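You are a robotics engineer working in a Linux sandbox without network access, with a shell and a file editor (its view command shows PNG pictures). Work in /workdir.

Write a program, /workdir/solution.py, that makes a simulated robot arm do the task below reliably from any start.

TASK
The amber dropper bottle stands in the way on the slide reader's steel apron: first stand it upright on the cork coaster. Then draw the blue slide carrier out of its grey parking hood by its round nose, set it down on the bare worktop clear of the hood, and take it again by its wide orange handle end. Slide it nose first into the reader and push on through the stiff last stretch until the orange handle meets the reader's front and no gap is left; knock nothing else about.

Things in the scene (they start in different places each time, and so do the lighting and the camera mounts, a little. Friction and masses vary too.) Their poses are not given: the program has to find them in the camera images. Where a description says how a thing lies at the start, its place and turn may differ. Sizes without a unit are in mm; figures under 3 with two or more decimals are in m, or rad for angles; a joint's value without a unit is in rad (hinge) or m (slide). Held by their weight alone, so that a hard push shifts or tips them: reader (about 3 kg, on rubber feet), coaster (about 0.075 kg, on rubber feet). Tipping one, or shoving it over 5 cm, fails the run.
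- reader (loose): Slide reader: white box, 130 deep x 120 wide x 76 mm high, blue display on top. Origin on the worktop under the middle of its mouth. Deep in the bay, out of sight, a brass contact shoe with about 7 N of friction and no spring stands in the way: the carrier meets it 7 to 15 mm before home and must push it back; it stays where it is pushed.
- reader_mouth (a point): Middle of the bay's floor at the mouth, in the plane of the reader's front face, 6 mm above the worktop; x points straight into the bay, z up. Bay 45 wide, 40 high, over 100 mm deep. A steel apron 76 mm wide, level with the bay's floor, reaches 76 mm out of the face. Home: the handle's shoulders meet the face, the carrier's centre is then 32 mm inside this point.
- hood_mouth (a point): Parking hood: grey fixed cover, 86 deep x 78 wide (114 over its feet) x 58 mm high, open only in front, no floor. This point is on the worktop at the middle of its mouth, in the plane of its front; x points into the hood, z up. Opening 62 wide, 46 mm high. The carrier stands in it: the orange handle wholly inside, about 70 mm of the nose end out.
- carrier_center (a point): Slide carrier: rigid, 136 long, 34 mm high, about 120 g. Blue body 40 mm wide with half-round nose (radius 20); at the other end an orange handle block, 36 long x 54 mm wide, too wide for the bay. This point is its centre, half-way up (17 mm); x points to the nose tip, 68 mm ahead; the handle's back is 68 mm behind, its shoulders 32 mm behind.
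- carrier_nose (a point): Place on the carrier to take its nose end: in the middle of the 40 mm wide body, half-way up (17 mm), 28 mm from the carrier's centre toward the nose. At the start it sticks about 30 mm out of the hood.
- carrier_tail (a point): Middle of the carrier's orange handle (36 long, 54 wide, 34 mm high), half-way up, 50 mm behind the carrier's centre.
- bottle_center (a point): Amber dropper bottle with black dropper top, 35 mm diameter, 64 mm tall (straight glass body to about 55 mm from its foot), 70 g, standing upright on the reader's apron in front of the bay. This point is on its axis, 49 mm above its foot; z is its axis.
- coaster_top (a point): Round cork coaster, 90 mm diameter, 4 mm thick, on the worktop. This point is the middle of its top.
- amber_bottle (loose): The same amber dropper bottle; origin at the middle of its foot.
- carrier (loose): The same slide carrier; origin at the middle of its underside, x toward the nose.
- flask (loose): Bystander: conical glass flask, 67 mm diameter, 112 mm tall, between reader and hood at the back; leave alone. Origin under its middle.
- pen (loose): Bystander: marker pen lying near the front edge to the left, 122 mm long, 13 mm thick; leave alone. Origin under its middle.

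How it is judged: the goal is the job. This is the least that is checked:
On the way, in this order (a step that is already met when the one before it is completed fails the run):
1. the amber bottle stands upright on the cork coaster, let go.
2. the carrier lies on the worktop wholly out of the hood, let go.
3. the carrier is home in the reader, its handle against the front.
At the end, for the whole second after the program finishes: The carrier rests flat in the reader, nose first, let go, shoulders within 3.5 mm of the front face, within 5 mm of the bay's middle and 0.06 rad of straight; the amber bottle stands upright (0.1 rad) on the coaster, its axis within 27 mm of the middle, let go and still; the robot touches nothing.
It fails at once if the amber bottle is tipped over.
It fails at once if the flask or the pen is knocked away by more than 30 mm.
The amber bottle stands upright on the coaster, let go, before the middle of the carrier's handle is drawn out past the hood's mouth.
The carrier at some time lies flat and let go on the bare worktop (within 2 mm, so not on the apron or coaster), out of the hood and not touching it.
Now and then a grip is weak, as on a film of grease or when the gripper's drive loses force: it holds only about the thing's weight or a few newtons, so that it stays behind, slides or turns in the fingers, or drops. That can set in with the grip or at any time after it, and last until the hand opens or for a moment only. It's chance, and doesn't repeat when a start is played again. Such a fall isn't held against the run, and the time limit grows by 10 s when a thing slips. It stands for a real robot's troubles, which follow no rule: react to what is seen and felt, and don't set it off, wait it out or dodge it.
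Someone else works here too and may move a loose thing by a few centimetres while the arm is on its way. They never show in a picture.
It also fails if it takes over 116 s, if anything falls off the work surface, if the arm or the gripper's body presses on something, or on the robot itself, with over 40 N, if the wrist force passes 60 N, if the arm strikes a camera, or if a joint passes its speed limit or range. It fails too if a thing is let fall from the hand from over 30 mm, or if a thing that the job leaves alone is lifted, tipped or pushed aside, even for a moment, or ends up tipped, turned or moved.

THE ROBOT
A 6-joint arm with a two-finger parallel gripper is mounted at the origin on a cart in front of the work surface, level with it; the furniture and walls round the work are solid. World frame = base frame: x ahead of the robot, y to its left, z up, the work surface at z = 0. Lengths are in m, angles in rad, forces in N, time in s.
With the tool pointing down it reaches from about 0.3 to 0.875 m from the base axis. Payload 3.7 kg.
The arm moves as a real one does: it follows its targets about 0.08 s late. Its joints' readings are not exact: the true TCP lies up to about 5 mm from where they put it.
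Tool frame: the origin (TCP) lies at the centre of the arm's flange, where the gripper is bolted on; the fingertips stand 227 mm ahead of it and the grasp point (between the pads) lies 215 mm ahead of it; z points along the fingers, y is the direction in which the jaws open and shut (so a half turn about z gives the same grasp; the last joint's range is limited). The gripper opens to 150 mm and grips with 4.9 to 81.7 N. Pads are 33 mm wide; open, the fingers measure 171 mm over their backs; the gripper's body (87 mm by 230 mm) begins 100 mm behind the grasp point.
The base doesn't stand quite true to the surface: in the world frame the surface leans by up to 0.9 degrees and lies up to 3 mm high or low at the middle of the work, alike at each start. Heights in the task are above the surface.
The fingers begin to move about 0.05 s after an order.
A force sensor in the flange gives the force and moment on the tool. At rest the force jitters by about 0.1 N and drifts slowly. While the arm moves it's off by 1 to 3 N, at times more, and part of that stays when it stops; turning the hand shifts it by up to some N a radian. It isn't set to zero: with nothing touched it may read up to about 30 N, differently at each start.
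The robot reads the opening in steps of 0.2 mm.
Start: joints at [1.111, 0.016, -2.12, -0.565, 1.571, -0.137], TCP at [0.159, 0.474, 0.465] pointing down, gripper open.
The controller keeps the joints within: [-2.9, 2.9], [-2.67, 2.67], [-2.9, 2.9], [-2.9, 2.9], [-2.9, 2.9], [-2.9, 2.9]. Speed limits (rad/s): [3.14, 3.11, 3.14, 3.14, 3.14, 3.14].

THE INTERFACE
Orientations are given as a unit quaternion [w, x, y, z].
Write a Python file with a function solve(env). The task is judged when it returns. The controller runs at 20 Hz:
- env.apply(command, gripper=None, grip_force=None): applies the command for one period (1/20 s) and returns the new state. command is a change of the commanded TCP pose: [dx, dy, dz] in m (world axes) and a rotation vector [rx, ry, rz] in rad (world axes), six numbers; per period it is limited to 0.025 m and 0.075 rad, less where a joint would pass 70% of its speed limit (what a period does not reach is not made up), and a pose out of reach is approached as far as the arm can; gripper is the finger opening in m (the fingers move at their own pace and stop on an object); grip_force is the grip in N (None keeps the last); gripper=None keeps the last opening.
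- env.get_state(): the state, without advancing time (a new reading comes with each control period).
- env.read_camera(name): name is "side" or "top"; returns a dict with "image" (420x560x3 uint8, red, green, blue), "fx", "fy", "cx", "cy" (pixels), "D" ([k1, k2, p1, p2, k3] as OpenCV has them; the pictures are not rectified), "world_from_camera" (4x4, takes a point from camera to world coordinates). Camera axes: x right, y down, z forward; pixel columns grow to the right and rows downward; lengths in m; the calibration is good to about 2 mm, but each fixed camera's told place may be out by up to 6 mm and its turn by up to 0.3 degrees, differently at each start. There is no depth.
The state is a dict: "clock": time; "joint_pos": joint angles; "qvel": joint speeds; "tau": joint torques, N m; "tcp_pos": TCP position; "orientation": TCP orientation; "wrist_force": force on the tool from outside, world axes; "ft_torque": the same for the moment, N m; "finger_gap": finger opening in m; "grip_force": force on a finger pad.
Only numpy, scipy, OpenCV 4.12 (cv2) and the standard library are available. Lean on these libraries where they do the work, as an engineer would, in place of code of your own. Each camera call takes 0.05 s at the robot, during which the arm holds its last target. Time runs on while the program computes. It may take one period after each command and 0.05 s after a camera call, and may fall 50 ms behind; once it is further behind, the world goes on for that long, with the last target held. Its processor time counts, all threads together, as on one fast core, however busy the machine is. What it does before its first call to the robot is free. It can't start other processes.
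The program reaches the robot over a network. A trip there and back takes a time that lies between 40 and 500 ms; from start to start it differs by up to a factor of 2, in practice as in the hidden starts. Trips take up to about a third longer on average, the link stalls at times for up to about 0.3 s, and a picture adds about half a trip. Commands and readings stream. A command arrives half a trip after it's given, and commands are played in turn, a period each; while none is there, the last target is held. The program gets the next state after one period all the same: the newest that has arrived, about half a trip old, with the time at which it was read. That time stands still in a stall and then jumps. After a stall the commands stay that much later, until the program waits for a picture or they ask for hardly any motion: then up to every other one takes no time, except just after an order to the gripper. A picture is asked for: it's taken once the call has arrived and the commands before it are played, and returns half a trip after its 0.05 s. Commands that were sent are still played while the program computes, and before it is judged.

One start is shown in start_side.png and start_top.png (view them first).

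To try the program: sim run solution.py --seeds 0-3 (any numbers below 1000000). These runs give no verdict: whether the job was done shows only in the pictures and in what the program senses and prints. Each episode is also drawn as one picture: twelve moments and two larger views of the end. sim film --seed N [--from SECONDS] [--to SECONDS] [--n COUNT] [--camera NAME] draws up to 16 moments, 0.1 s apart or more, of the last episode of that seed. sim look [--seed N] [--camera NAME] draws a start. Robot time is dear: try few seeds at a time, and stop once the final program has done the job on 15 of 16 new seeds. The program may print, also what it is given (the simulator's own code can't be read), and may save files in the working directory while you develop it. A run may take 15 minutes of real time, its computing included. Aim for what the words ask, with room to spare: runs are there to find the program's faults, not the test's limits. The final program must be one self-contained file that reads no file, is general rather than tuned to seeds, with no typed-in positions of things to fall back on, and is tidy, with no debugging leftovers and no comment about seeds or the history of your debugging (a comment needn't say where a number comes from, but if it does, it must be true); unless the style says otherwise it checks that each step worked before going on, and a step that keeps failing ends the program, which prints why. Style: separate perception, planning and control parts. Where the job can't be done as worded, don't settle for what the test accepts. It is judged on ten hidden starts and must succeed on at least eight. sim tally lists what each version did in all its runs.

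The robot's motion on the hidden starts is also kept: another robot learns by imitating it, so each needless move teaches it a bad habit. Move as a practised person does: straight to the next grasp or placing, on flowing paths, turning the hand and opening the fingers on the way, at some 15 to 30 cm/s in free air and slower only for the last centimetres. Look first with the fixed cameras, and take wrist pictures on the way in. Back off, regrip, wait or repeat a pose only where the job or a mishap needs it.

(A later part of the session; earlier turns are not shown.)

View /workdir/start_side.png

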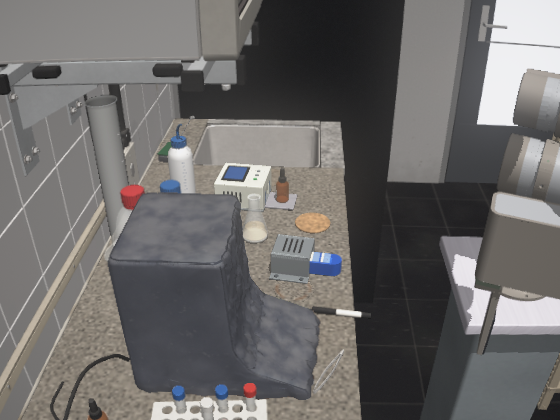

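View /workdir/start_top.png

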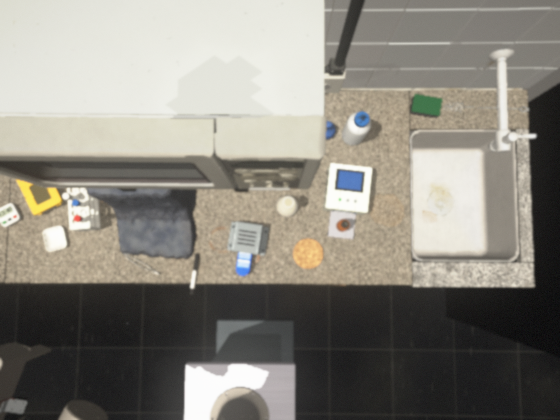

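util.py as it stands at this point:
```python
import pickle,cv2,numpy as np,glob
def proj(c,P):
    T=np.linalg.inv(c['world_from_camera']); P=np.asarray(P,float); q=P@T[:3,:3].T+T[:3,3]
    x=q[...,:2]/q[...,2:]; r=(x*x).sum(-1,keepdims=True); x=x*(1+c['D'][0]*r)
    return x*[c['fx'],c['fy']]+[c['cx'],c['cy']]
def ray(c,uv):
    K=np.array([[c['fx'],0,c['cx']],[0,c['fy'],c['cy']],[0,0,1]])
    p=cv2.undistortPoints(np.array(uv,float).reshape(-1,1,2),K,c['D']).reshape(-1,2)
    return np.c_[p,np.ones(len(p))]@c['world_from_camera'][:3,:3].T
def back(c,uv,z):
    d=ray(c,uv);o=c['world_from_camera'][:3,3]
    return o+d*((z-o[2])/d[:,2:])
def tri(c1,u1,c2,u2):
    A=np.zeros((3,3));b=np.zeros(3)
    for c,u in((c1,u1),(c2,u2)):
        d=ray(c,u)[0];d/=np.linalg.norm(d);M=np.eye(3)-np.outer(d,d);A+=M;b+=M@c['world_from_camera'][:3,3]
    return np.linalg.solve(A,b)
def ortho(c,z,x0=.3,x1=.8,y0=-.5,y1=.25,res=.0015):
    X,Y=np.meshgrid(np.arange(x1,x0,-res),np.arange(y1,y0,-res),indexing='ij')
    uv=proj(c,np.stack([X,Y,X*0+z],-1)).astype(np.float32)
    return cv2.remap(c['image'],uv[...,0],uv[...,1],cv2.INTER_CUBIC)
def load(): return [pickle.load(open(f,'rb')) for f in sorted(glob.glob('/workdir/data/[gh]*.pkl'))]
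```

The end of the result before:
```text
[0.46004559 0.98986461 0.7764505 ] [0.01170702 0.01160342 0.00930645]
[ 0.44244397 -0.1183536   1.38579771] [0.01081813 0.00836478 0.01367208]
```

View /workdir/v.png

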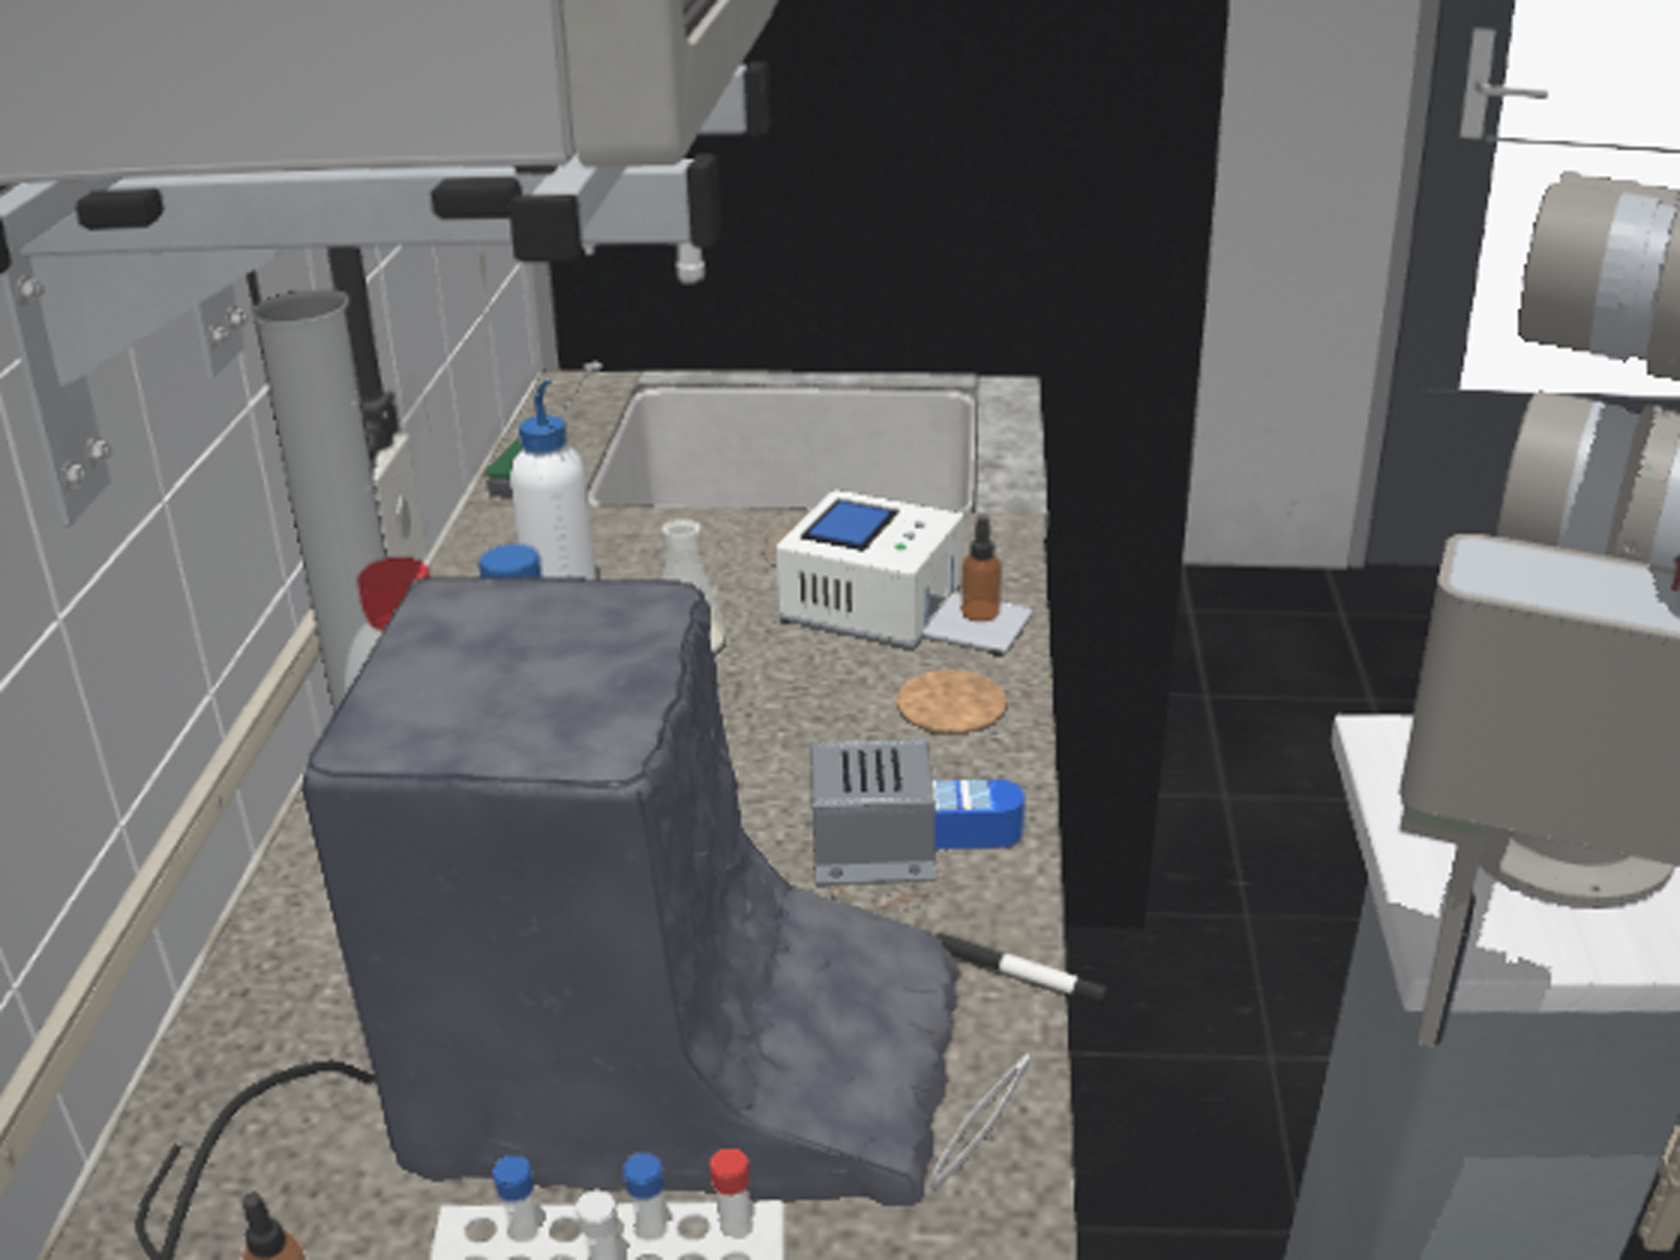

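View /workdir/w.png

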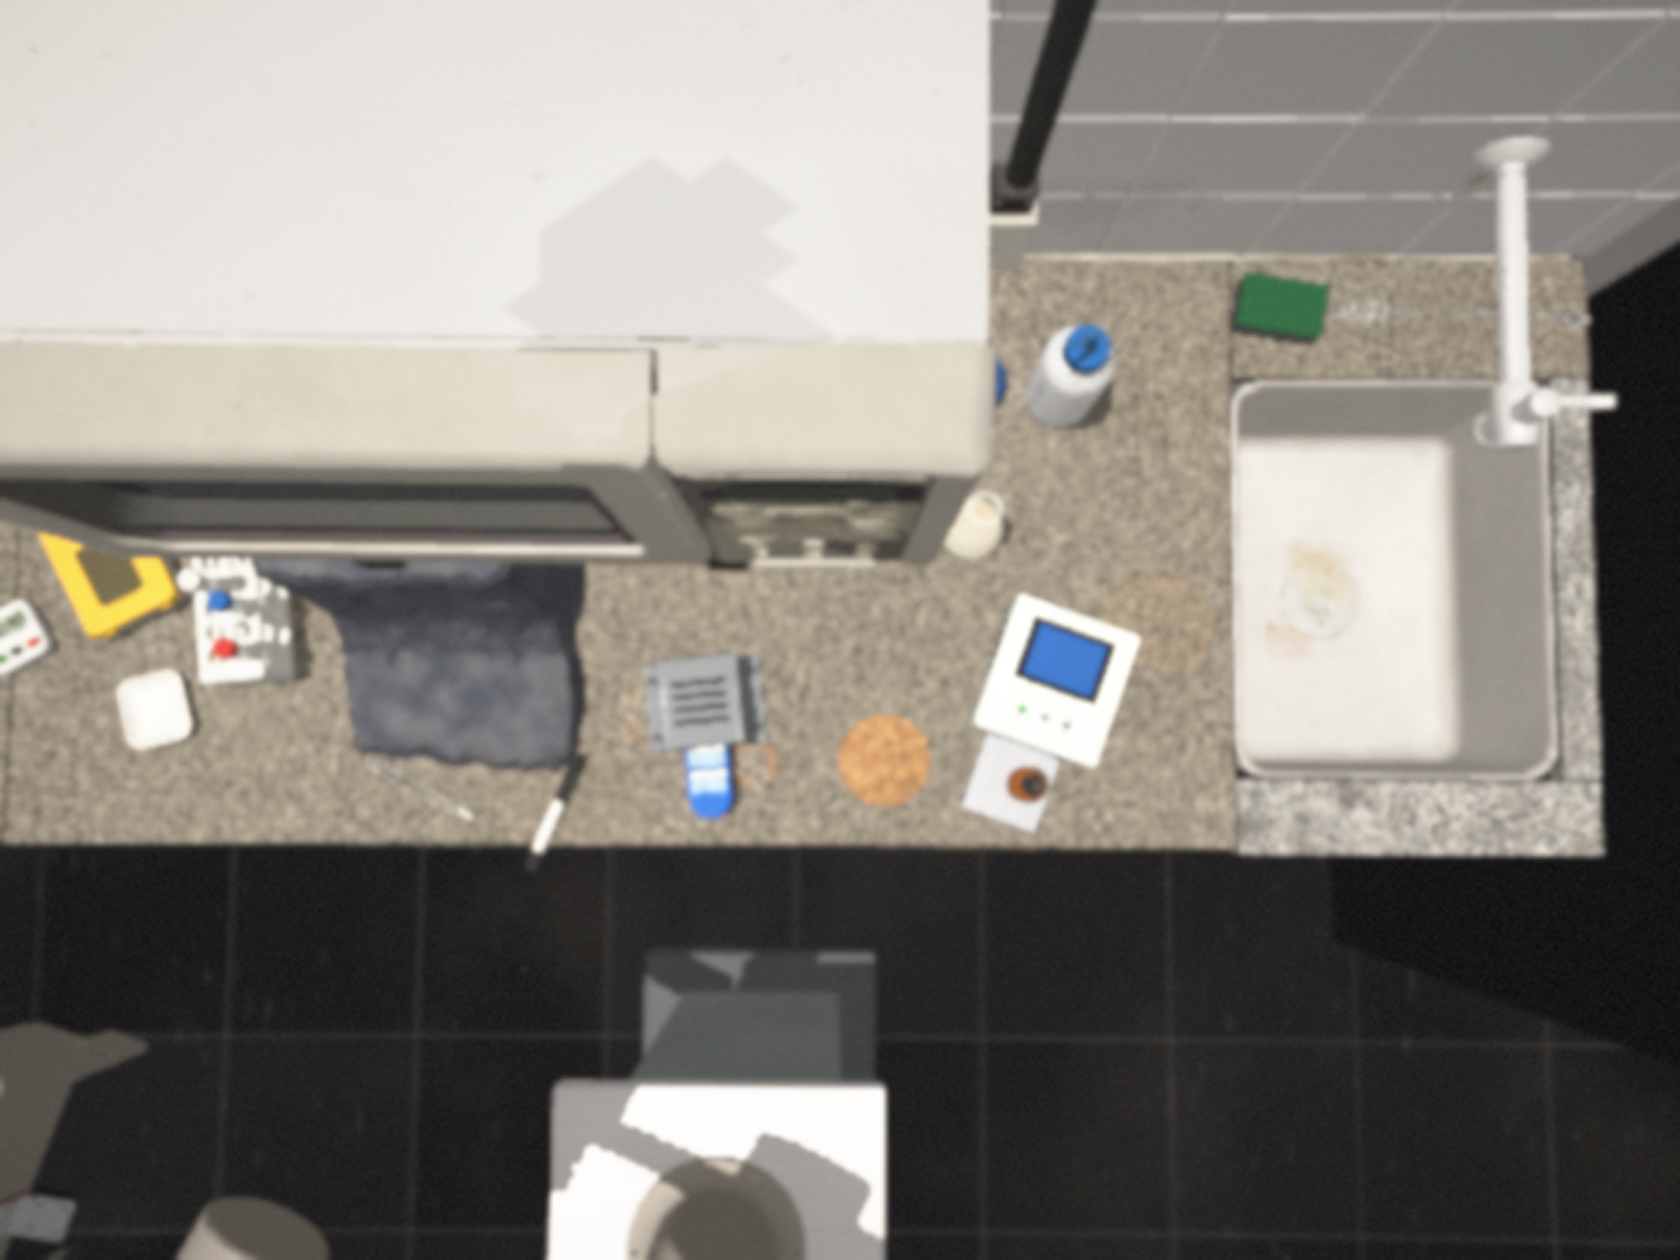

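```bash
cd /workdir; python3 - <<'E'
from util import *
D=load();d=D[1];s=d['side'][0];t=d['top'][0]
f=lambda u:(np.array(u)+.5)/3-.5
np.set_printoptions(precision=3,suppress=True)
def onplane(us):  # side pixel on the plane of top-view line
    n=np.cross(ray(t,f((300,560)))[0],ray(t,f((900,567)))[0]);o=t['world_from_camera'][:3,3]
    r=ray(s,f(us))[0];os_=s['world_from_camera'][:3,3]
    return os_+r*((o-os_)@n/(r@n))
print('mw',onplane((682,160)),onplane((775,5)))
for u in[(765,65),(765,130),(715,160),(715,240)]: print('bracket',onplane(u))
print(back(t,f((930,565)),.55),back(t,f((985,470)),.85))
print('cover front', tri(s,f((950,950)),t,f((570,765))),tri(s,f((920,1170)),t,f((355,750))))
print('cover top',onplane((700,590)),onplane((645,780)))
for z in(.25,.3,.35):print(back(s,[f((705,595)),f((645,780))],z))
print('cover knee',tri(s,f((790,885)),t,f((570,650))))
print('bottle top',tri(s,f((983,517)),t,f((1034,785))), back(s,f((981,608)),.006))
print('edge',back(t,[f((300,846)),f((1200,848))],0))
print('flask',tri(s,f((681,527)),t,f((987,508))))
E
```

```text
mw [0.58  0.248 0.558] [ 0.577 -0.092  0.565]
bracket [ 0.582 -0.071  0.531]
bracket [ 0.589 -0.115  0.477]
bracket [0.584 0.131 0.525]
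bracket [0.592 0.099 0.471]
[[ 0.58  -0.164  0.55 ]] [[ 0.571 -0.163  0.85 ]]
cover front [0.459 0.151 0.001] [0.472 0.356 0.018]
cover top [0.633 0.006 0.191] [0.637 0.206 0.177]
[[0.61  0.113 0.25 ]
 [0.613 0.303 0.25 ]]
[[0.594 0.198 0.3  ]
 [0.597 0.37  0.3  ]]
[[0.578 0.284 0.35 ]
 [0.58  0.437 0.35 ]]
cover knee [0.567 0.144 0.048]
bottle top [ 0.442 -0.292  0.096] [[ 0.44  -0.29   0.006]]
edge [[ 0.384  0.412  0.   ]
 [ 0.383 -0.467  0.   ]]
flask [ 0.697 -0.249  0.105]
```

```bash
cd /workdir; cat > ex.py <<'E'
import numpy as np, pickle
from scipy.spatial.transform import Rotation as R
def solve(env):
    s=env.get_state(); L=[]; P=[]
    q=s['orientation']; r=R.from_quat([*q[1:],q[0]])
    cur=np.r_[s['tcp_pos']-[0,0,.215],2*np.arctan2(q[2],q[1])]
    st={'cur':cur}
    def step(p,g=None,f=None):
        d=p-st['cur']; s=env.apply([d[0],d[1],d[2],0,0,d[3]],g,f); st['cur']=p.copy(); L.append((p.copy(),g,s)); return s
    def go(p,g=None,v=.25):
        p=np.array(p,float);a=st['cur'].copy()
        T=max(np.linalg.norm(p[:3]-a[:3])/v,abs(p[3]-a[3])/.9,.4); n=int(T*20)+1
        for i in range(1,n+1): step(a+(p-a)*(.5-.5*np.cos(np.pi*i/n)),g)
    def pic():
        c={n:env.read_camera(n) for n in('top','side')}; c['s']=step(st['cur']); c['cmd']=st['cur'].copy(); P.append(c)
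    def touch():
        for i in range(8): s=step(st['cur'])
        f0=s['wrist_force'][2]
        for i in range(100):
            s=step(st['cur']-[0,0,.0004,0])
            if s['wrist_force'][2]-f0>3: break
        for i in range(8): s=step(st['cur'])
        print('touch',st['cur'],s['tcp_pos'],s['wrist_force'][2]-f0)
    pic()
    go([.36,.1,.2,.3],.08)
    go([.44,-.29,.13,-.3]); pic()
    go([.42,0,.08,0]); pic()
    go([.42,-.09,.08,-1.57],0.0); pic()
    go([.42,-.09,.022,-1.57]);touch()
    go([.42,-.09,.1,-1.57],.08)
    go([.55,-.15,.1,-3.1]); pic()
    go([.58,-.15,.022,-3.1],0.);touch();pic()
    go([.5,-.15,.14,-3.1])
    go([.43,-.42,.14,-3.1])
    go([.43,-.42,.022,-3.1]);touch();pic()
    go([.43,-.42,.1,-3.1],.1)
    pickle.dump((L,P),open('/workdir/data/ex.pkl','wb'))
E
sim run ex.py --seeds 0
python3 - <<'E'
from util import *
L,P=pickle.load(open('data/ex.pkl','rb'))
ims=[np.hstack([cv2.resize(p[n]['image'][a],None,fx=1.5,fy=1.5,interpolation=cv2.INTER_CUBIC) for n,a in(('side',np.s_[0:330,130:460]),('top',np.s_[90:420,130:460]))]) for p in P[1:]]
cv2.imwrite('v.png',np.vstack([np.hstack(ims[i:i+2]) for i in (0,2,4)])[...,::-1])
E
```

View /workdir/v.png

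```text
seed 0: ran (24.39 s, 0.06 s of it while the program computed)
  peaks (forces smoothed over 0.04 s; joint_speed as a share of its limit): {'wrist_N': 45.61, 'joint_speed': 0.5}
  printed:
    touch [ 0.42   -0.09    0.0092 -1.57  ] [ 0.41928466 -0.08942439  0.22664019] 40.806565182157954
    touch [ 0.58   -0.15    0.0108 -3.1   ] [ 0.57980994 -0.14959491  0.22822118] 28.676269283132072
    touch [ 0.43   -0.42    0.0096 -3.1   ] [ 0.42984321 -0.41948239  0.22690726] 27.750783073701186
seed 0 drawn, picture: /workdir/pics/film_17_0.png
1 run
```

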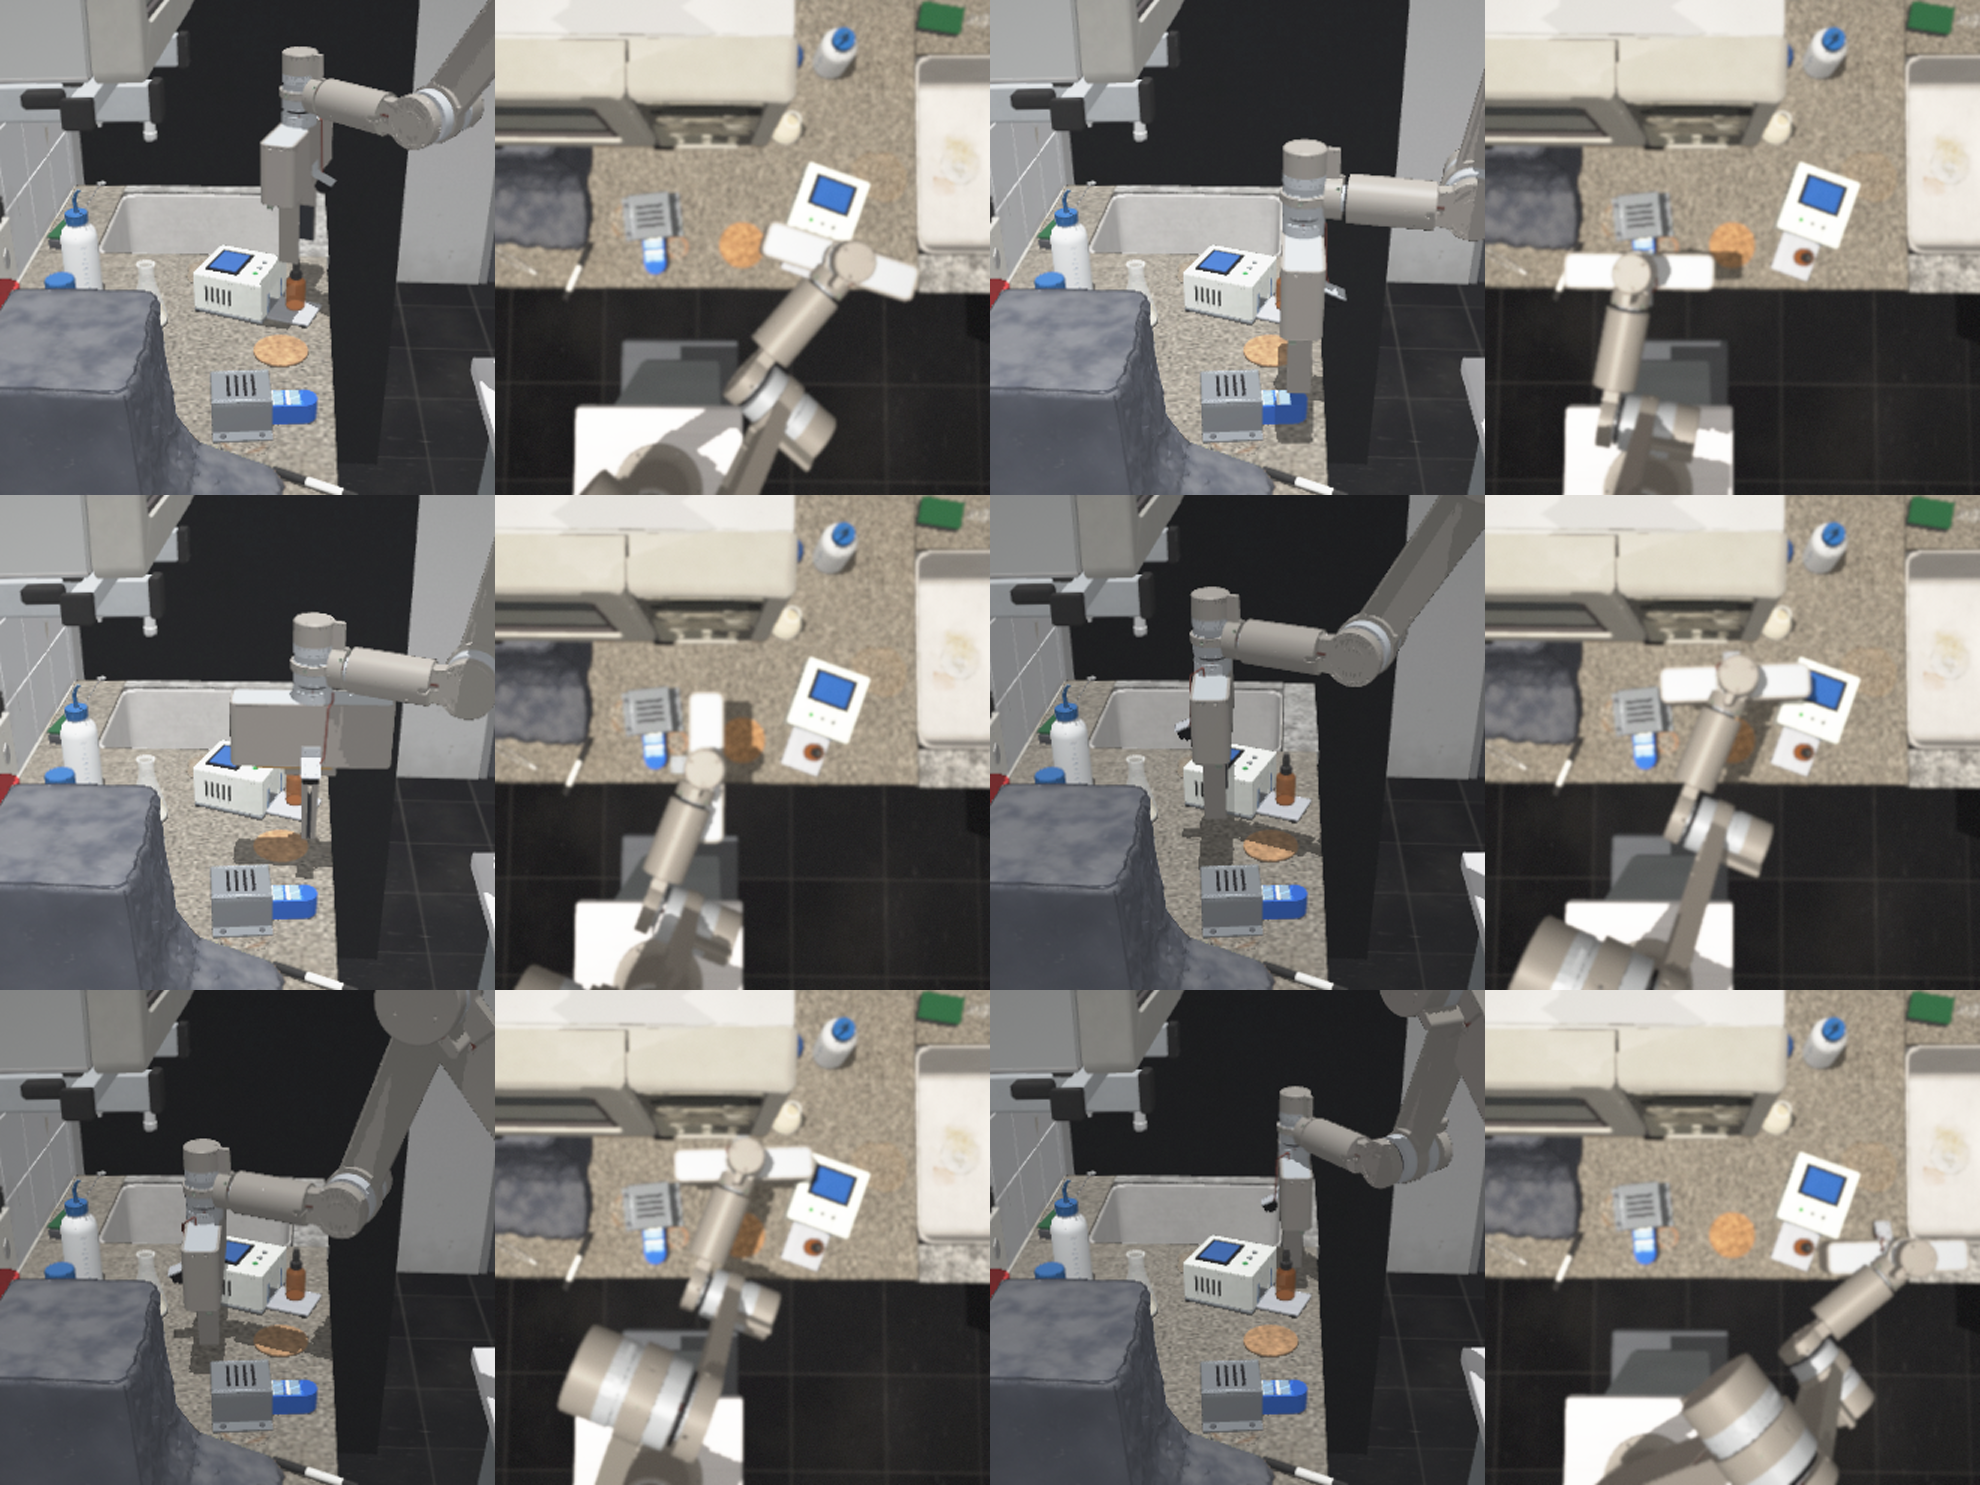

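```bash
cd /workdir; python3 - <<'E'
from util import *
np.set_printoptions(precision=3,suppress=True,linewidth=200)
L,P=pickle.load(open('data/ex.pkl','rb'))
for i,(c,g,s) in enumerate(L):
    if i%5==0 or 150<i<200:
        q=s['orientation']
        print(i,'%.2f'%s['clock'],c*[1e3,1e3,1e3,1],(s['tcp_pos']-[0,0,.215]-c[:3]).round(4)*1e3,s['wrist_force'].round(1),s['ft_torque'],'%.4f %.1f'%(s['finger_gap'],s['grip_force']))
for p in P: print(p['cmd'],p['s']['joint_pos'],p['s']['orientation'])
for c,g,s in L[::40]:
    x,y=s['tcp_pos'][:2];print(np.hypot(x,y)*np.sin(np.arctan2(y,x)-s['joint_pos'][0]))
E
```

View /workdir/pics/film_17_0.png

```text
0 0.48 [158.501 474.002 249.776   1.248] [-0.  -0.   0.1] [ 2.6  3.8 -7.2] [ 0.093 -0.132 -0.05 ] 0.1499 0.0
5 0.73 [168.478 455.483 247.311   1.201] [-9.7 18.   2.7] [ 2.2  4.9 -7.2] [ 0.153 -0.135 -0.044] 0.1441 0.0
10 0.98 [196.434 403.594 240.405   1.07 ] [-24.5  45.5   6.3] [ 2.1  4.9 -7.7] [ 0.188 -0.13  -0.056] 0.1016 0.0
15 1.23 [236.832 328.613 230.426   0.879] [-34.5  63.9   8.9] [ 2.8  4.7 -7.5] [ 0.113 -0.127 -0.042] 0.0802 0.0
20 1.48 [281.669 245.389 219.35    0.669] [-38.   69.8   9.9] [ 3.9  4.2 -6.9] [ 0.074 -0.156 -0.056] 0.0800 0.0
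25 1.73 [322.067 170.408 209.371   0.478] [-34.   61.8   9.1] [ 5.8  3.8 -7.4] [ 0.038 -0.203 -0.058] 0.0800 0.0
30 1.98 [350.023 118.519 202.465   0.347] [-23.4  41.4   7.1] [ 5.6  1.9 -7.4] [-0.018 -0.212 -0.07 ] 0.0800 0.0
35 2.23 [360.  100.  200.    0.3] [-8.  12.7  2.8] [ 5.2  2.  -7.2] [-0.061 -0.201 -0.053] 0.0800 0.0
40 2.48 [364.447  78.323 196.109   0.267] [-4.8 20.5  4.3] [ 5.1  2.2 -7.8] [ 0.041 -0.173 -0.057] 0.0800 0.0
45 2.73 [376.798  18.111 185.302   0.174] [-10.8  53.5  11.1] [ 5.9  2.8 -8.1] [ 0.047 -0.181 -0.053] 0.0800 0.0
50 2.98 [394.307 -67.249 169.981   0.043] [-14.9  73.8  14.9] [ 5.5  1.2 -6.8] [ 0.019 -0.167 -0.039] 0.0800 0.0
55 3.23 [ 413.083 -158.778  153.553   -0.098] [-16.2  77.8  14.7] [ 6.6  0.3 -7.9] [-0.025 -0.205 -0.044] 0.0800 0.0
60 3.48 [ 428.949 -236.128  139.669   -0.217] [-13.4  64.3  12. ] [ 6.   0.9 -7.5] [-0.081 -0.201 -0.058] 0.0800 0.0
65 3.73 [ 438.38  -282.101  131.418   -0.288] [-7.7 36.7  6.8] [ 6.1 -0.6 -7.6] [-0.113 -0.192 -0.038] 0.0800 0.0
70 4.49 [ 439.914 -288.76   129.786   -0.299] [ 0.  -0.8  0.7] [ 5.8 -0.1 -7.5] [-0.063 -0.181 -0.045] 0.0800 0.0
75 4.74 [ 437.071 -247.53   122.678   -0.256] [  2.9 -38.6   7.3] [ 6.1 -2.6 -6.9] [-0.231 -0.184 -0.058] 0.0800 0.0
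80 4.99 [ 431.305 -163.926  108.263   -0.17 ] [  5.  -72.3  12.9] [ 7.  -1.5 -6.8] [-0.16  -0.186 -0.047] 0.0800 0.0
85 5.24 [425.    -72.5    92.5    -0.075] [  5.2 -76.3  13.7] [ 6.5 -1.5 -7.8] [-0.084 -0.168 -0.055] 0.0800 0.0
90 5.49 [420.761 -11.037  81.903  -0.011] [  3.  -48.6   9.7] [ 5.9 -0.3 -6.6] [-0.016 -0.184 -0.065] 0.0800 0.0
95 6.24 [420.     -0.181  80.     -0.003] [-0.1  0.1  0.7] [ 6.   1.  -7.7] [-0.052 -0.189 -0.061] 0.0800 0.0
100 6.49 [420.     -6.37   80.     -0.111] [-0.1  5.7  0.5] [ 5.8  0.8 -7.4] [-0.024 -0.189 -0.045] 0.0664 0.0
105 6.74 [420.    -20.21   80.     -0.353] [ 0.  12.2  0.6] [ 5.4  0.2 -6.9] [-0.056 -0.158 -0.051] 0.0228 0.0
110 6.99 [420.   -38.96  80.    -0.68] [ 0.1 16.1  0.8] [ 6.  -1.1 -7.3] [-0.101 -0.155 -0.057] 0.0005 0.0
115 7.24 [420.    -58.906  80.     -1.028] [ 0.1 16.8  1.1] [ 5.9 -2.  -8.3] [-0.138 -0.145 -0.044] 0.0005 0.0
120 7.49 [420.    -76.098  80.     -1.327] [ 0.1 14.2  1.1] [ 3.9 -2.7 -6.1] [-0.132 -0.065 -0.038] 0.0005 0.0
125 7.74 [420.    -87.131  80.     -1.52 ] [0.1 8.8 1.1] [ 2.9 -3.6 -7.1] [-0.152 -0.035 -0.039] 0.0005 0.0
130 8.50 [420.   -90.    80.    -1.57] [0.  0.  0.6] [ 2.3 -4.3 -6.8] [-0.152 -0.005 -0.028] 0.0005 0.0
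135 8.75 [420.    -90.     45.964  -1.57 ] [ 0.5 -0.2 33.7] [ 2.5 -4.1 -6.1] [-0.129 -0.001 -0.023] 0.0005 0.0
140 9.00 [420.   -90.    22.    -1.57] [ 0.6 -0.2 18.2] [ 1.6 -5.4 -6.8] [-0.161  0.004 -0.044] 0.0005 0.0
145 9.25 [420.   -90.    22.    -1.57] [ 0.2 -0.1 -1.3] [ 2.  -4.6 -6.7] [-0.153 -0.012 -0.034] 0.0005 0.0
150 9.50 [420.   -90.    20.8   -1.57] [ 0.3 -0.   2.7] [ 2.1 -4.6 -7.8] [-0.137 -0.007 -0.044] 0.0005 0.0
151 9.55 [420.   -90.    20.4   -1.57] [0.2 0.  3.2] [ 2.2 -4.6 -7.6] [-0.158  0.008 -0.026] 0.0005 0.0
152 9.60 [420.   -90.    20.    -1.57] [0.3 0.1 3.6] [ 2.2 -4.8 -7.1] [-0.156  0.015 -0.026] 0.0005 0.0
153 9.65 [420.   -90.    19.6   -1.57] [0.3 0.1 3.6] [ 2.1 -5.3 -7. ] [-0.157 -0.017 -0.046] 0.0005 0.0
154 9.70 [420.   -90.    19.2   -1.57] [0.2 0.1 3.4] [ 2.1 -5.2 -7.3] [-0.174  0.02  -0.044] 0.0005 0.0
155 9.75 [420.   -90.    18.8   -1.57] [0.2 0.1 3.1] [ 2.  -5.5 -7.3] [-0.161 -0.007 -0.038] 0.0005 0.0
156 9.80 [420.   -90.    18.4   -1.57] [0.1 0.1 2.8] [ 2.1 -5.  -7.1] [-0.165  0.008 -0.048] 0.0005 0.0
157 9.85 [420.   -90.    18.    -1.57] [0.1 0.1 2.6] [ 2.5 -5.  -6.5] [-0.158 -0.021 -0.039] 0.0005 0.0
158 9.90 [420.   -90.    17.6   -1.57] [0.1 0.2 2.5] [ 1.9 -4.9 -6.7] [-0.175 -0.011 -0.055] 0.0005 0.0
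159 9.95 [420.   -90.    17.2   -1.57] [0.1 0.2 2.4] [ 2.1 -5.2 -6.3] [-0.179 -0.021 -0.035] 0.0005 0.0
160 10.00 [420.   -90.    16.8   -1.57] [0.1 0.2 2.4] [ 2.  -5.4 -6.6] [-0.176 -0.007 -0.035] 0.0005 0.0
161 10.05 [420.   -90.    16.4   -1.57] [0.1 0.2 2.3] [ 1.7 -5.  -6.8] [-0.188 -0.006 -0.048] 0.0005 0.0
162 10.10 [420.   -90.    16.    -1.57] [0.1 0.2 2.3] [ 2.  -4.9 -6.3] [-0.163 -0.005 -0.034] 0.0005 0.0
163 10.15 [420.   -90.    15.6   -1.57] [0.1 0.2 2.3] [ 2.3 -4.5 -6.6] [-0.141 -0.019 -0.028] 0.0005 0.0
164 10.20 [420.   -90.    15.2   -1.57] [0.1 0.2 2.3] [ 2.1 -4.9 -6.7] [-0.149 -0.002 -0.053] 0.0005 0.0
165 10.25 [420.   -90.    14.8   -1.57] [0.1 0.2 2.3] [ 1.9 -4.9 -6.5] [-0.172 -0.019 -0.038] 0.0005 0.0
166 10.30 [420.   -90.    14.4   -1.57] [0.1 0.2 2.3] [ 2.4 -5.2 -6.5] [-0.175 -0.012 -0.019] 0.0005 0.0
167 10.35 [420.   -90.    14.    -1.57] [0.1 0.2 2.3] [ 2.2 -5.2 -6.7] [-0.163 -0.015 -0.041] 0.0005 0.0
168 10.40 [420.   -90.    13.6   -1.57] [0.1 0.2 2.3] [ 2.1 -4.7 -6.6] [-0.165 -0.012 -0.052] 0.0005 0.0
169 10.45 [420.   -90.    13.2   -1.57] [0.1 0.2 2.3] [ 2.1 -4.5 -6.9] [-0.148 -0.    -0.038] 0.0005 0.0
170 10.50 [420.   -90.    12.8   -1.57] [0.1 0.2 2.3] [ 2.2 -4.4 -6.6] [-0.141 -0.005 -0.045] 0.0005 0.0
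171 10.55 [420.   -90.    12.4   -1.57] [0.1 0.2 2.3] [ 2.1 -4.4 -6.7] [-0.155  0.008 -0.02 ] 0.0005 0.0
172 10.60 [420.   -90.    12.    -1.57] [0.1 0.2 2.3] [ 2.4 -4.6 -6.4] [-0.158  0.013 -0.031] 0.0005 0.0
173 10.65 [420.   -90.    11.6   -1.57] [0.1 0.2 2.3] [ 2.4 -4.7 -6.4] [-0.155 -0.001 -0.047] 0.0005 0.0
174 10.70 [420.   -90.    11.2   -1.57] [0.1 0.2 2.3] [ 2.6 -4.7 -6.5] [-0.162 -0.028 -0.051] 0.0005 0.0
175 10.75 [420.   -90.    10.8   -1.57] [0.1 0.2 2.3] [ 1.8 -4.6 -6.4] [-0.166 -0.015 -0.04 ] 0.0005 0.0
176 10.80 [420.   -90.    10.4   -1.57] [0.1 0.2 2.3] [ 1.9 -4.7 -6.5] [-0.158 -0.004 -0.033] 0.0005 0.0
177 10.85 [420.   -90.    10.    -1.57] [0.1 0.2 2.3] [ 1.9 -4.5 -6.4] [-0.158  0.002 -0.028] 0.0005 0.0
178 10.90 [420.   -90.     9.6   -1.57] [0.1 0.2 2.3] [ 2.  -4.4 -5.7] [-0.117  0.028 -0.028] 0.0005 0.4
179 10.95 [420.   -90.     9.2   -1.57] [-0.   0.2  2.5] [-6.6 -1.8  9.8] [0.635 2.019 0.02 ] 0.0005 8.3
180 11.00 [420.   -90.     9.2   -1.57] [-0.2  0.3  2.5] [-7.7 -1.4 14. ] [0.743 2.341 0.034] 0.0005 10.6
181 11.05 [420.   -90.     9.2   -1.57] [-0.4  0.4  2.5] [-12.6  -0.4  23.3] [1.019 3.497 0.022] 0.0005 15.2
182 11.10 [420.   -90.     9.2   -1.57] [-0.5  0.5  2.5] [-16.3   0.4  30.9] [ 1.347  4.382 -0.007] 0.0005 19.0
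183 11.15 [420.   -90.     9.2   -1.57] [-0.7  0.5  2.4] [-18.    1.2  35. ] [1.474 4.774 0.006] 0.0005 21.2
184 11.20 [420.   -90.     9.2   -1.57] [-0.7  0.6  2.4] [-17.4   0.9  34.3] [1.412 4.667 0.032] 0.0005 20.7
185 11.25 [420.   -90.     9.2   -1.57] [-0.7  0.6  2.4] [-17.5   0.8  33.7] [1.414 4.659 0.006] 0.0005 20.5
186 11.30 [420.   -90.     9.2   -1.57] [-0.7  0.6  2.4] [-17.4   0.9  33.9] [1.396 4.653 0.013] 0.0005 20.5
187 11.35 [420.   -90.     9.2   -1.57] [-0.7  0.6  2.4] [-17.5   0.9  33.7] [1.403 4.653 0.021] 0.0005 20.5
188 11.40 [420.    -90.     11.938  -1.57 ] [-0.7  0.6 -0.3] [-17.6   0.8  34.1] [1.407 4.649 0.026] 0.0005 20.5
189 11.45 [420.    -90.     19.822  -1.57 ] [-0.7  0.6 -8.2] [-17.7   1.   33.8] [1.417 4.648 0.028] 0.0005 20.5
190 11.50 [420.   -90.    31.9   -1.57] [ -0.7   0.6 -20.3] [-17.6   1.   33.7] [ 1.404  4.65  -0.003] 0.0005 20.5
191 11.55 [420.    -90.     46.716  -1.57 ] [ -0.7   0.5 -35. ] [-7.8 -2.9 17.2] [0.437 2.543 0.05 ] 0.0011 12.1
192 11.60 [420.    -90.     62.484  -1.57 ] [ -1.1   0.6 -50.5] [ 0.6 -6.8 -8.1] [-0.407  0.119 -0.038] 0.0064 0.2
193 11.65 [420.   -90.    77.3   -1.57] [ -1.2   0.7 -61.9] [ 2.  -4.5 -9.1] [-0.121  0.023 -0.032] 0.0140 0.0
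194 11.70 [420.    -90.     89.378  -1.57 ] [ -1.1   0.7 -65. ] [ 1.7 -5.1 -9.7] [-0.139  0.025 -0.027] 0.0225 0.0
195 11.75 [420.    -90.     97.262  -1.57 ] [ -0.9   0.6 -59.1] [ 2.  -5.7 -8.8] [-0.169  0.001 -0.053] 0.0312 0.0
196 11.80 [420.   -90.   100.    -1.57] [ -0.6   0.5 -45.4] [ 2.1 -4.4 -7.6] [-0.153 -0.023 -0.029] 0.0400 0.0
197 11.85 [420.262 -90.121 100.     -1.573] [ -0.6   0.5 -28.4] [ 1.6 -5.5 -6.1] [-0.14   0.016 -0.039] 0.0489 0.0
198 11.90 [421.045 -90.482 100.     -1.582] [ -1.1   0.8 -13.3] [ 3.1 -5.2 -5.8] [-0.157 -0.034 -0.039] 0.0577 0.0
199 11.95 [422.342 -91.081 100.     -1.598] [-2.3  1.4 -2. ] [ 3.5 -5.3 -5.3] [-0.161 -0.019 -0.042] 0.0666 0.0
200 12.00 [424.145 -91.913 100.     -1.619] [-4.   2.1  3.9] [ 2.3 -5.3 -5.4] [-0.145 -0.007 -0.044] 0.0747 0.0
205 12.25 [440.081 -99.268 100.     -1.806] [-14.5   7.4  -1.5] [ 1.  -3.5 -7.1] [-0.13   0.035 -0.029] 0.0800 0.0
210 12.50 [ 464.914 -110.729  100.      -2.099] [-21.5  10.9  -1.7] [ 0.7 -3.6 -7.2] [-0.118  0.037 -0.002] 0.0800 0.0
215 12.75 [ 493.725 -124.027  100.      -2.438] [-24.5  12.3  -1.9] [-1.9 -4.2 -6.2] [-0.099  0.097 -0.028] 0.0800 0.0
220 13.00 [ 520.808 -136.527  100.      -2.756] [-22.6  11.5  -2.1] [-1.5 -3.6 -6.7] [-0.044  0.076 -0.019] 0.0800 0.0
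225 13.25 [ 540.799 -145.753  100.      -2.992] [-16.3   8.6  -2.3] [-3.1 -2.1 -7.7] [-0.016  0.121 -0.04 ] 0.0800 0.0
230 13.50 [ 549.738 -149.879  100.      -3.097] [-6.7  4.3 -2.4] [-3.3 -0.8 -7. ] [ 0.033  0.087 -0.033] 0.0800 0.0
235 14.25 [ 557.5 -150.    80.5   -3.1] [-7.5  0.2 19.9] [-3.5 -0.5 -7.1] [ 0.044  0.119 -0.035] 0.0800 0.0
240 14.50 [ 579.095 -150.      24.352   -3.1  ] [-17.7  -0.9  51. ] [-3.3 -0.  -5. ] [ 0.041  0.138 -0.048] 0.0492 0.0
245 14.75 [ 580.  -150.    22.    -3.1] [-0.9 -0.6 -1.7] [-2.9 -1.3 -9.1] [ 0.04   0.058 -0.03 ] 0.0057 0.0
250 15.00 [ 580.  -150.    21.6   -3.1] [ 0.  -0.2  2.3] [-3.4 -0.9 -7.4] [ 0.039  0.112 -0.027] 0.0005 0.0
255 15.25 [ 580.  -150.    19.6   -3.1] [0.1 0.1 4.1] [-3.2 -1.  -6.9] [ 0.024  0.1   -0.042] 0.0005 0.0
260 15.50 [ 580.  -150.    17.6   -3.1] [0.1 0.1 2.7] [-3.4 -1.4 -7.2] [ 0.017  0.12  -0.033] 0.0005 0.0
265 15.75 [ 580.  -150.    15.6   -3.1] [0.2 0.1 2.4] [-2.3 -1.1 -7.3] [ 0.027  0.092 -0.033] 0.0005 0.0
270 16.00 [ 580.  -150.    13.6   -3.1] [0.2 0.1 2.4] [-3.  -0.4 -7. ] [ 0.034  0.105 -0.032] 0.0005 0.0
275 16.25 [ 580.  -150.    11.6   -3.1] [0.3 0.1 2.4] [-3.1 -0.9 -6.8] [ 0.02   0.096 -0.053] 0.0005 0.0
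280 16.50 [ 580.  -150.    10.8   -3.1] [-0.1  0.3  2.4] [-22.4   5.3  21. ] [ 1.554  4.67  -0.012] 0.0005 14.1
285 16.75 [ 580.  -150.    10.8   -3.1] [-0.2  0.4  2.4] [-22.8   5.4  21.3] [ 1.517  4.742 -0.023] 0.0005 14.2
290 17.50 [ 562.723 -150.      38.703   -3.1  ] [ 17.    0.4 -25.4] [-12.7   1.5  11. ] [ 0.63   2.294 -0.018] 0.0005 9.1
295 17.75 [ 517.277 -150.     112.097   -3.1  ] [ 39.2   1.2 -66.1] [-2.8 -0.7 -8.5] [ 0.043  0.07  -0.01 ] 0.0005 0.0
300 18.00 [ 499.674 -151.257  140.      -3.1  ] [ 12.7   2.2 -18.3] [-4.3 -0.  -6.4] [ 0.041  0.176 -0.016] 0.0005 0.0
305 18.25 [ 488.889 -192.855  140.      -3.1  ] [10.2 39.3  1.6] [-3.5 -0.2 -7.6] [ 0.156  0.084 -0.021] 0.0005 0.0
310 18.50 [ 467.388 -275.787  140.      -3.1  ] [18.8 72.3 -1.4] [-3.7 -0.5 -7.2] [ 0.09   0.065 -0.038] 0.0005 0.0
315 18.75 [ 444.816 -362.852  140.      -3.1  ] [18.9 72.9 -1.3] [-2.8 -1.2 -6.6] [ 0.04   0.089 -0.035] 0.0005 0.0
320 19.00 [ 431.298 -414.994  140.      -3.1  ] [10.3 40.7 -1.5] [-3.7 -2.6 -7.2] [-0.039  0.131 -0.016] 0.0005 0.0
325 19.25 [ 430.    -420.     115.679   -3.1  ] [ 0.2  1.8 23.1] [-3.7 -1.6 -7. ] [-0.063  0.102 -0.019] 0.0005 0.0
330 19.50 [ 430.    -420.      33.268   -3.1  ] [ 0.5 -0.4 74.4] [-2.7 -0.8 -5.4] [ 0.026  0.097 -0.028] 0.0005 0.0
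335 19.75 [ 430.  -420.    22.    -3.1] [-0.5  0.9  2. ] [-3.8 -1.  -9.5] [ 0.021  0.114 -0.019] 0.0005 0.0
340 20.00 [ 430.  -420.    22.    -3.1] [0.  0.3 1.1] [-3.  -0.6 -6.8] [ 0.033  0.094 -0.038] 0.0005 0.0
345 20.25 [ 430.  -420.    20.    -3.1] [0.2 0.1 4. ] [-3.2 -0.3 -7.2] [ 0.068  0.097 -0.033] 0.0005 0.0
350 20.50 [ 430.  -420.    18.    -3.1] [0.2 0.1 2.9] [-2.4 -1.1 -7.4] [ 0.036  0.086 -0.022] 0.0005 0.0
355 20.75 [ 430.  -420.    16.    -3.1] [0.2 0.1 2.5] [-2.6 -0.8 -6.9] [ 0.035  0.07  -0.02 ] 0.0005 0.0
360 21.00 [ 430.  -420.    14.    -3.1] [0.2 0.1 2.4] [-3.3 -0.9 -6.8] [ 0.036  0.112 -0.028] 0.0005 0.0
365 21.25 [ 430.  -420.    12.    -3.1] [0.2 0.  2.5] [-3.  -0.9 -6.5] [ 0.033  0.101 -0.027] 0.0005 0.0
370 21.50 [ 430.  -420.    10.    -3.1] [0.1 0.2 2.3] [-3.2 -0.3 -7. ] [ 0.061  0.108 -0.04 ] 0.0005 0.0
375 21.75 [ 430.  -420.     9.6   -3.1] [-0.1  0.5  2.3] [-17.4  16.3  22.7] [4.114 3.407 0.045] 0.0005 15.1
380 22.51 [ 430.  -420.     9.6   -3.1] [-0.2  0.5  2.3] [-16.5  15.3  21.1] [3.887 3.24  0.063] 0.0005 14.2
385 22.76 [ 430.    -420.      62.649   -3.1  ] [ -0.2   0.6 -50.2] [-3.7 -0.8 -7.8] [ 0.003  0.134 -0.022] 0.0064 0.0
[0.159 0.474 0.25  1.248] [ 1.111  0.016 -2.12  -0.564  1.571 -0.137] [ 0.     0.812  0.584 -0.001]
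[ 0.44 -0.29  0.13 -0.3 ] [-0.712  0.321 -2.242 -0.992  1.571 -0.412] [-0.     0.989 -0.149 -0.   ]
[0.42 0.   0.08 0.  ] [-0.163  0.341 -2.607 -1.378  1.571 -0.163] [ 0.  1. -0.  0.]
[ 0.42 -0.09  0.08 -1.57] [-0.371  0.351 -2.579 -1.359  1.571  1.2  ] [-0.     0.707 -0.707  0.   ]
[ 0.55 -0.15  0.1  -3.1 ] [-0.386  0.465 -2.14  -1.034  1.571  2.714] [-0.001 -0.021  1.     0.   ]
[ 0.58  -0.15   0.011 -3.1  ] [-0.367  0.723 -2.084 -1.24   1.57   2.733] [ 0.001 -0.021  1.    -0.001]
[ 0.43 -0.42  0.01 -3.1 ] [-0.887  0.728 -2.079 -1.238  1.571  2.213] [ 0.001 -0.021  1.    -0.001]
0.06821001385099301
0.06821122389599725
0.0682093497442595
0.0682100342028976
0.06821004735126228
0.06819919688697955
0.0682086846632196
0.06819723827509176
0.06821167566995147
0.06821295733447091
```

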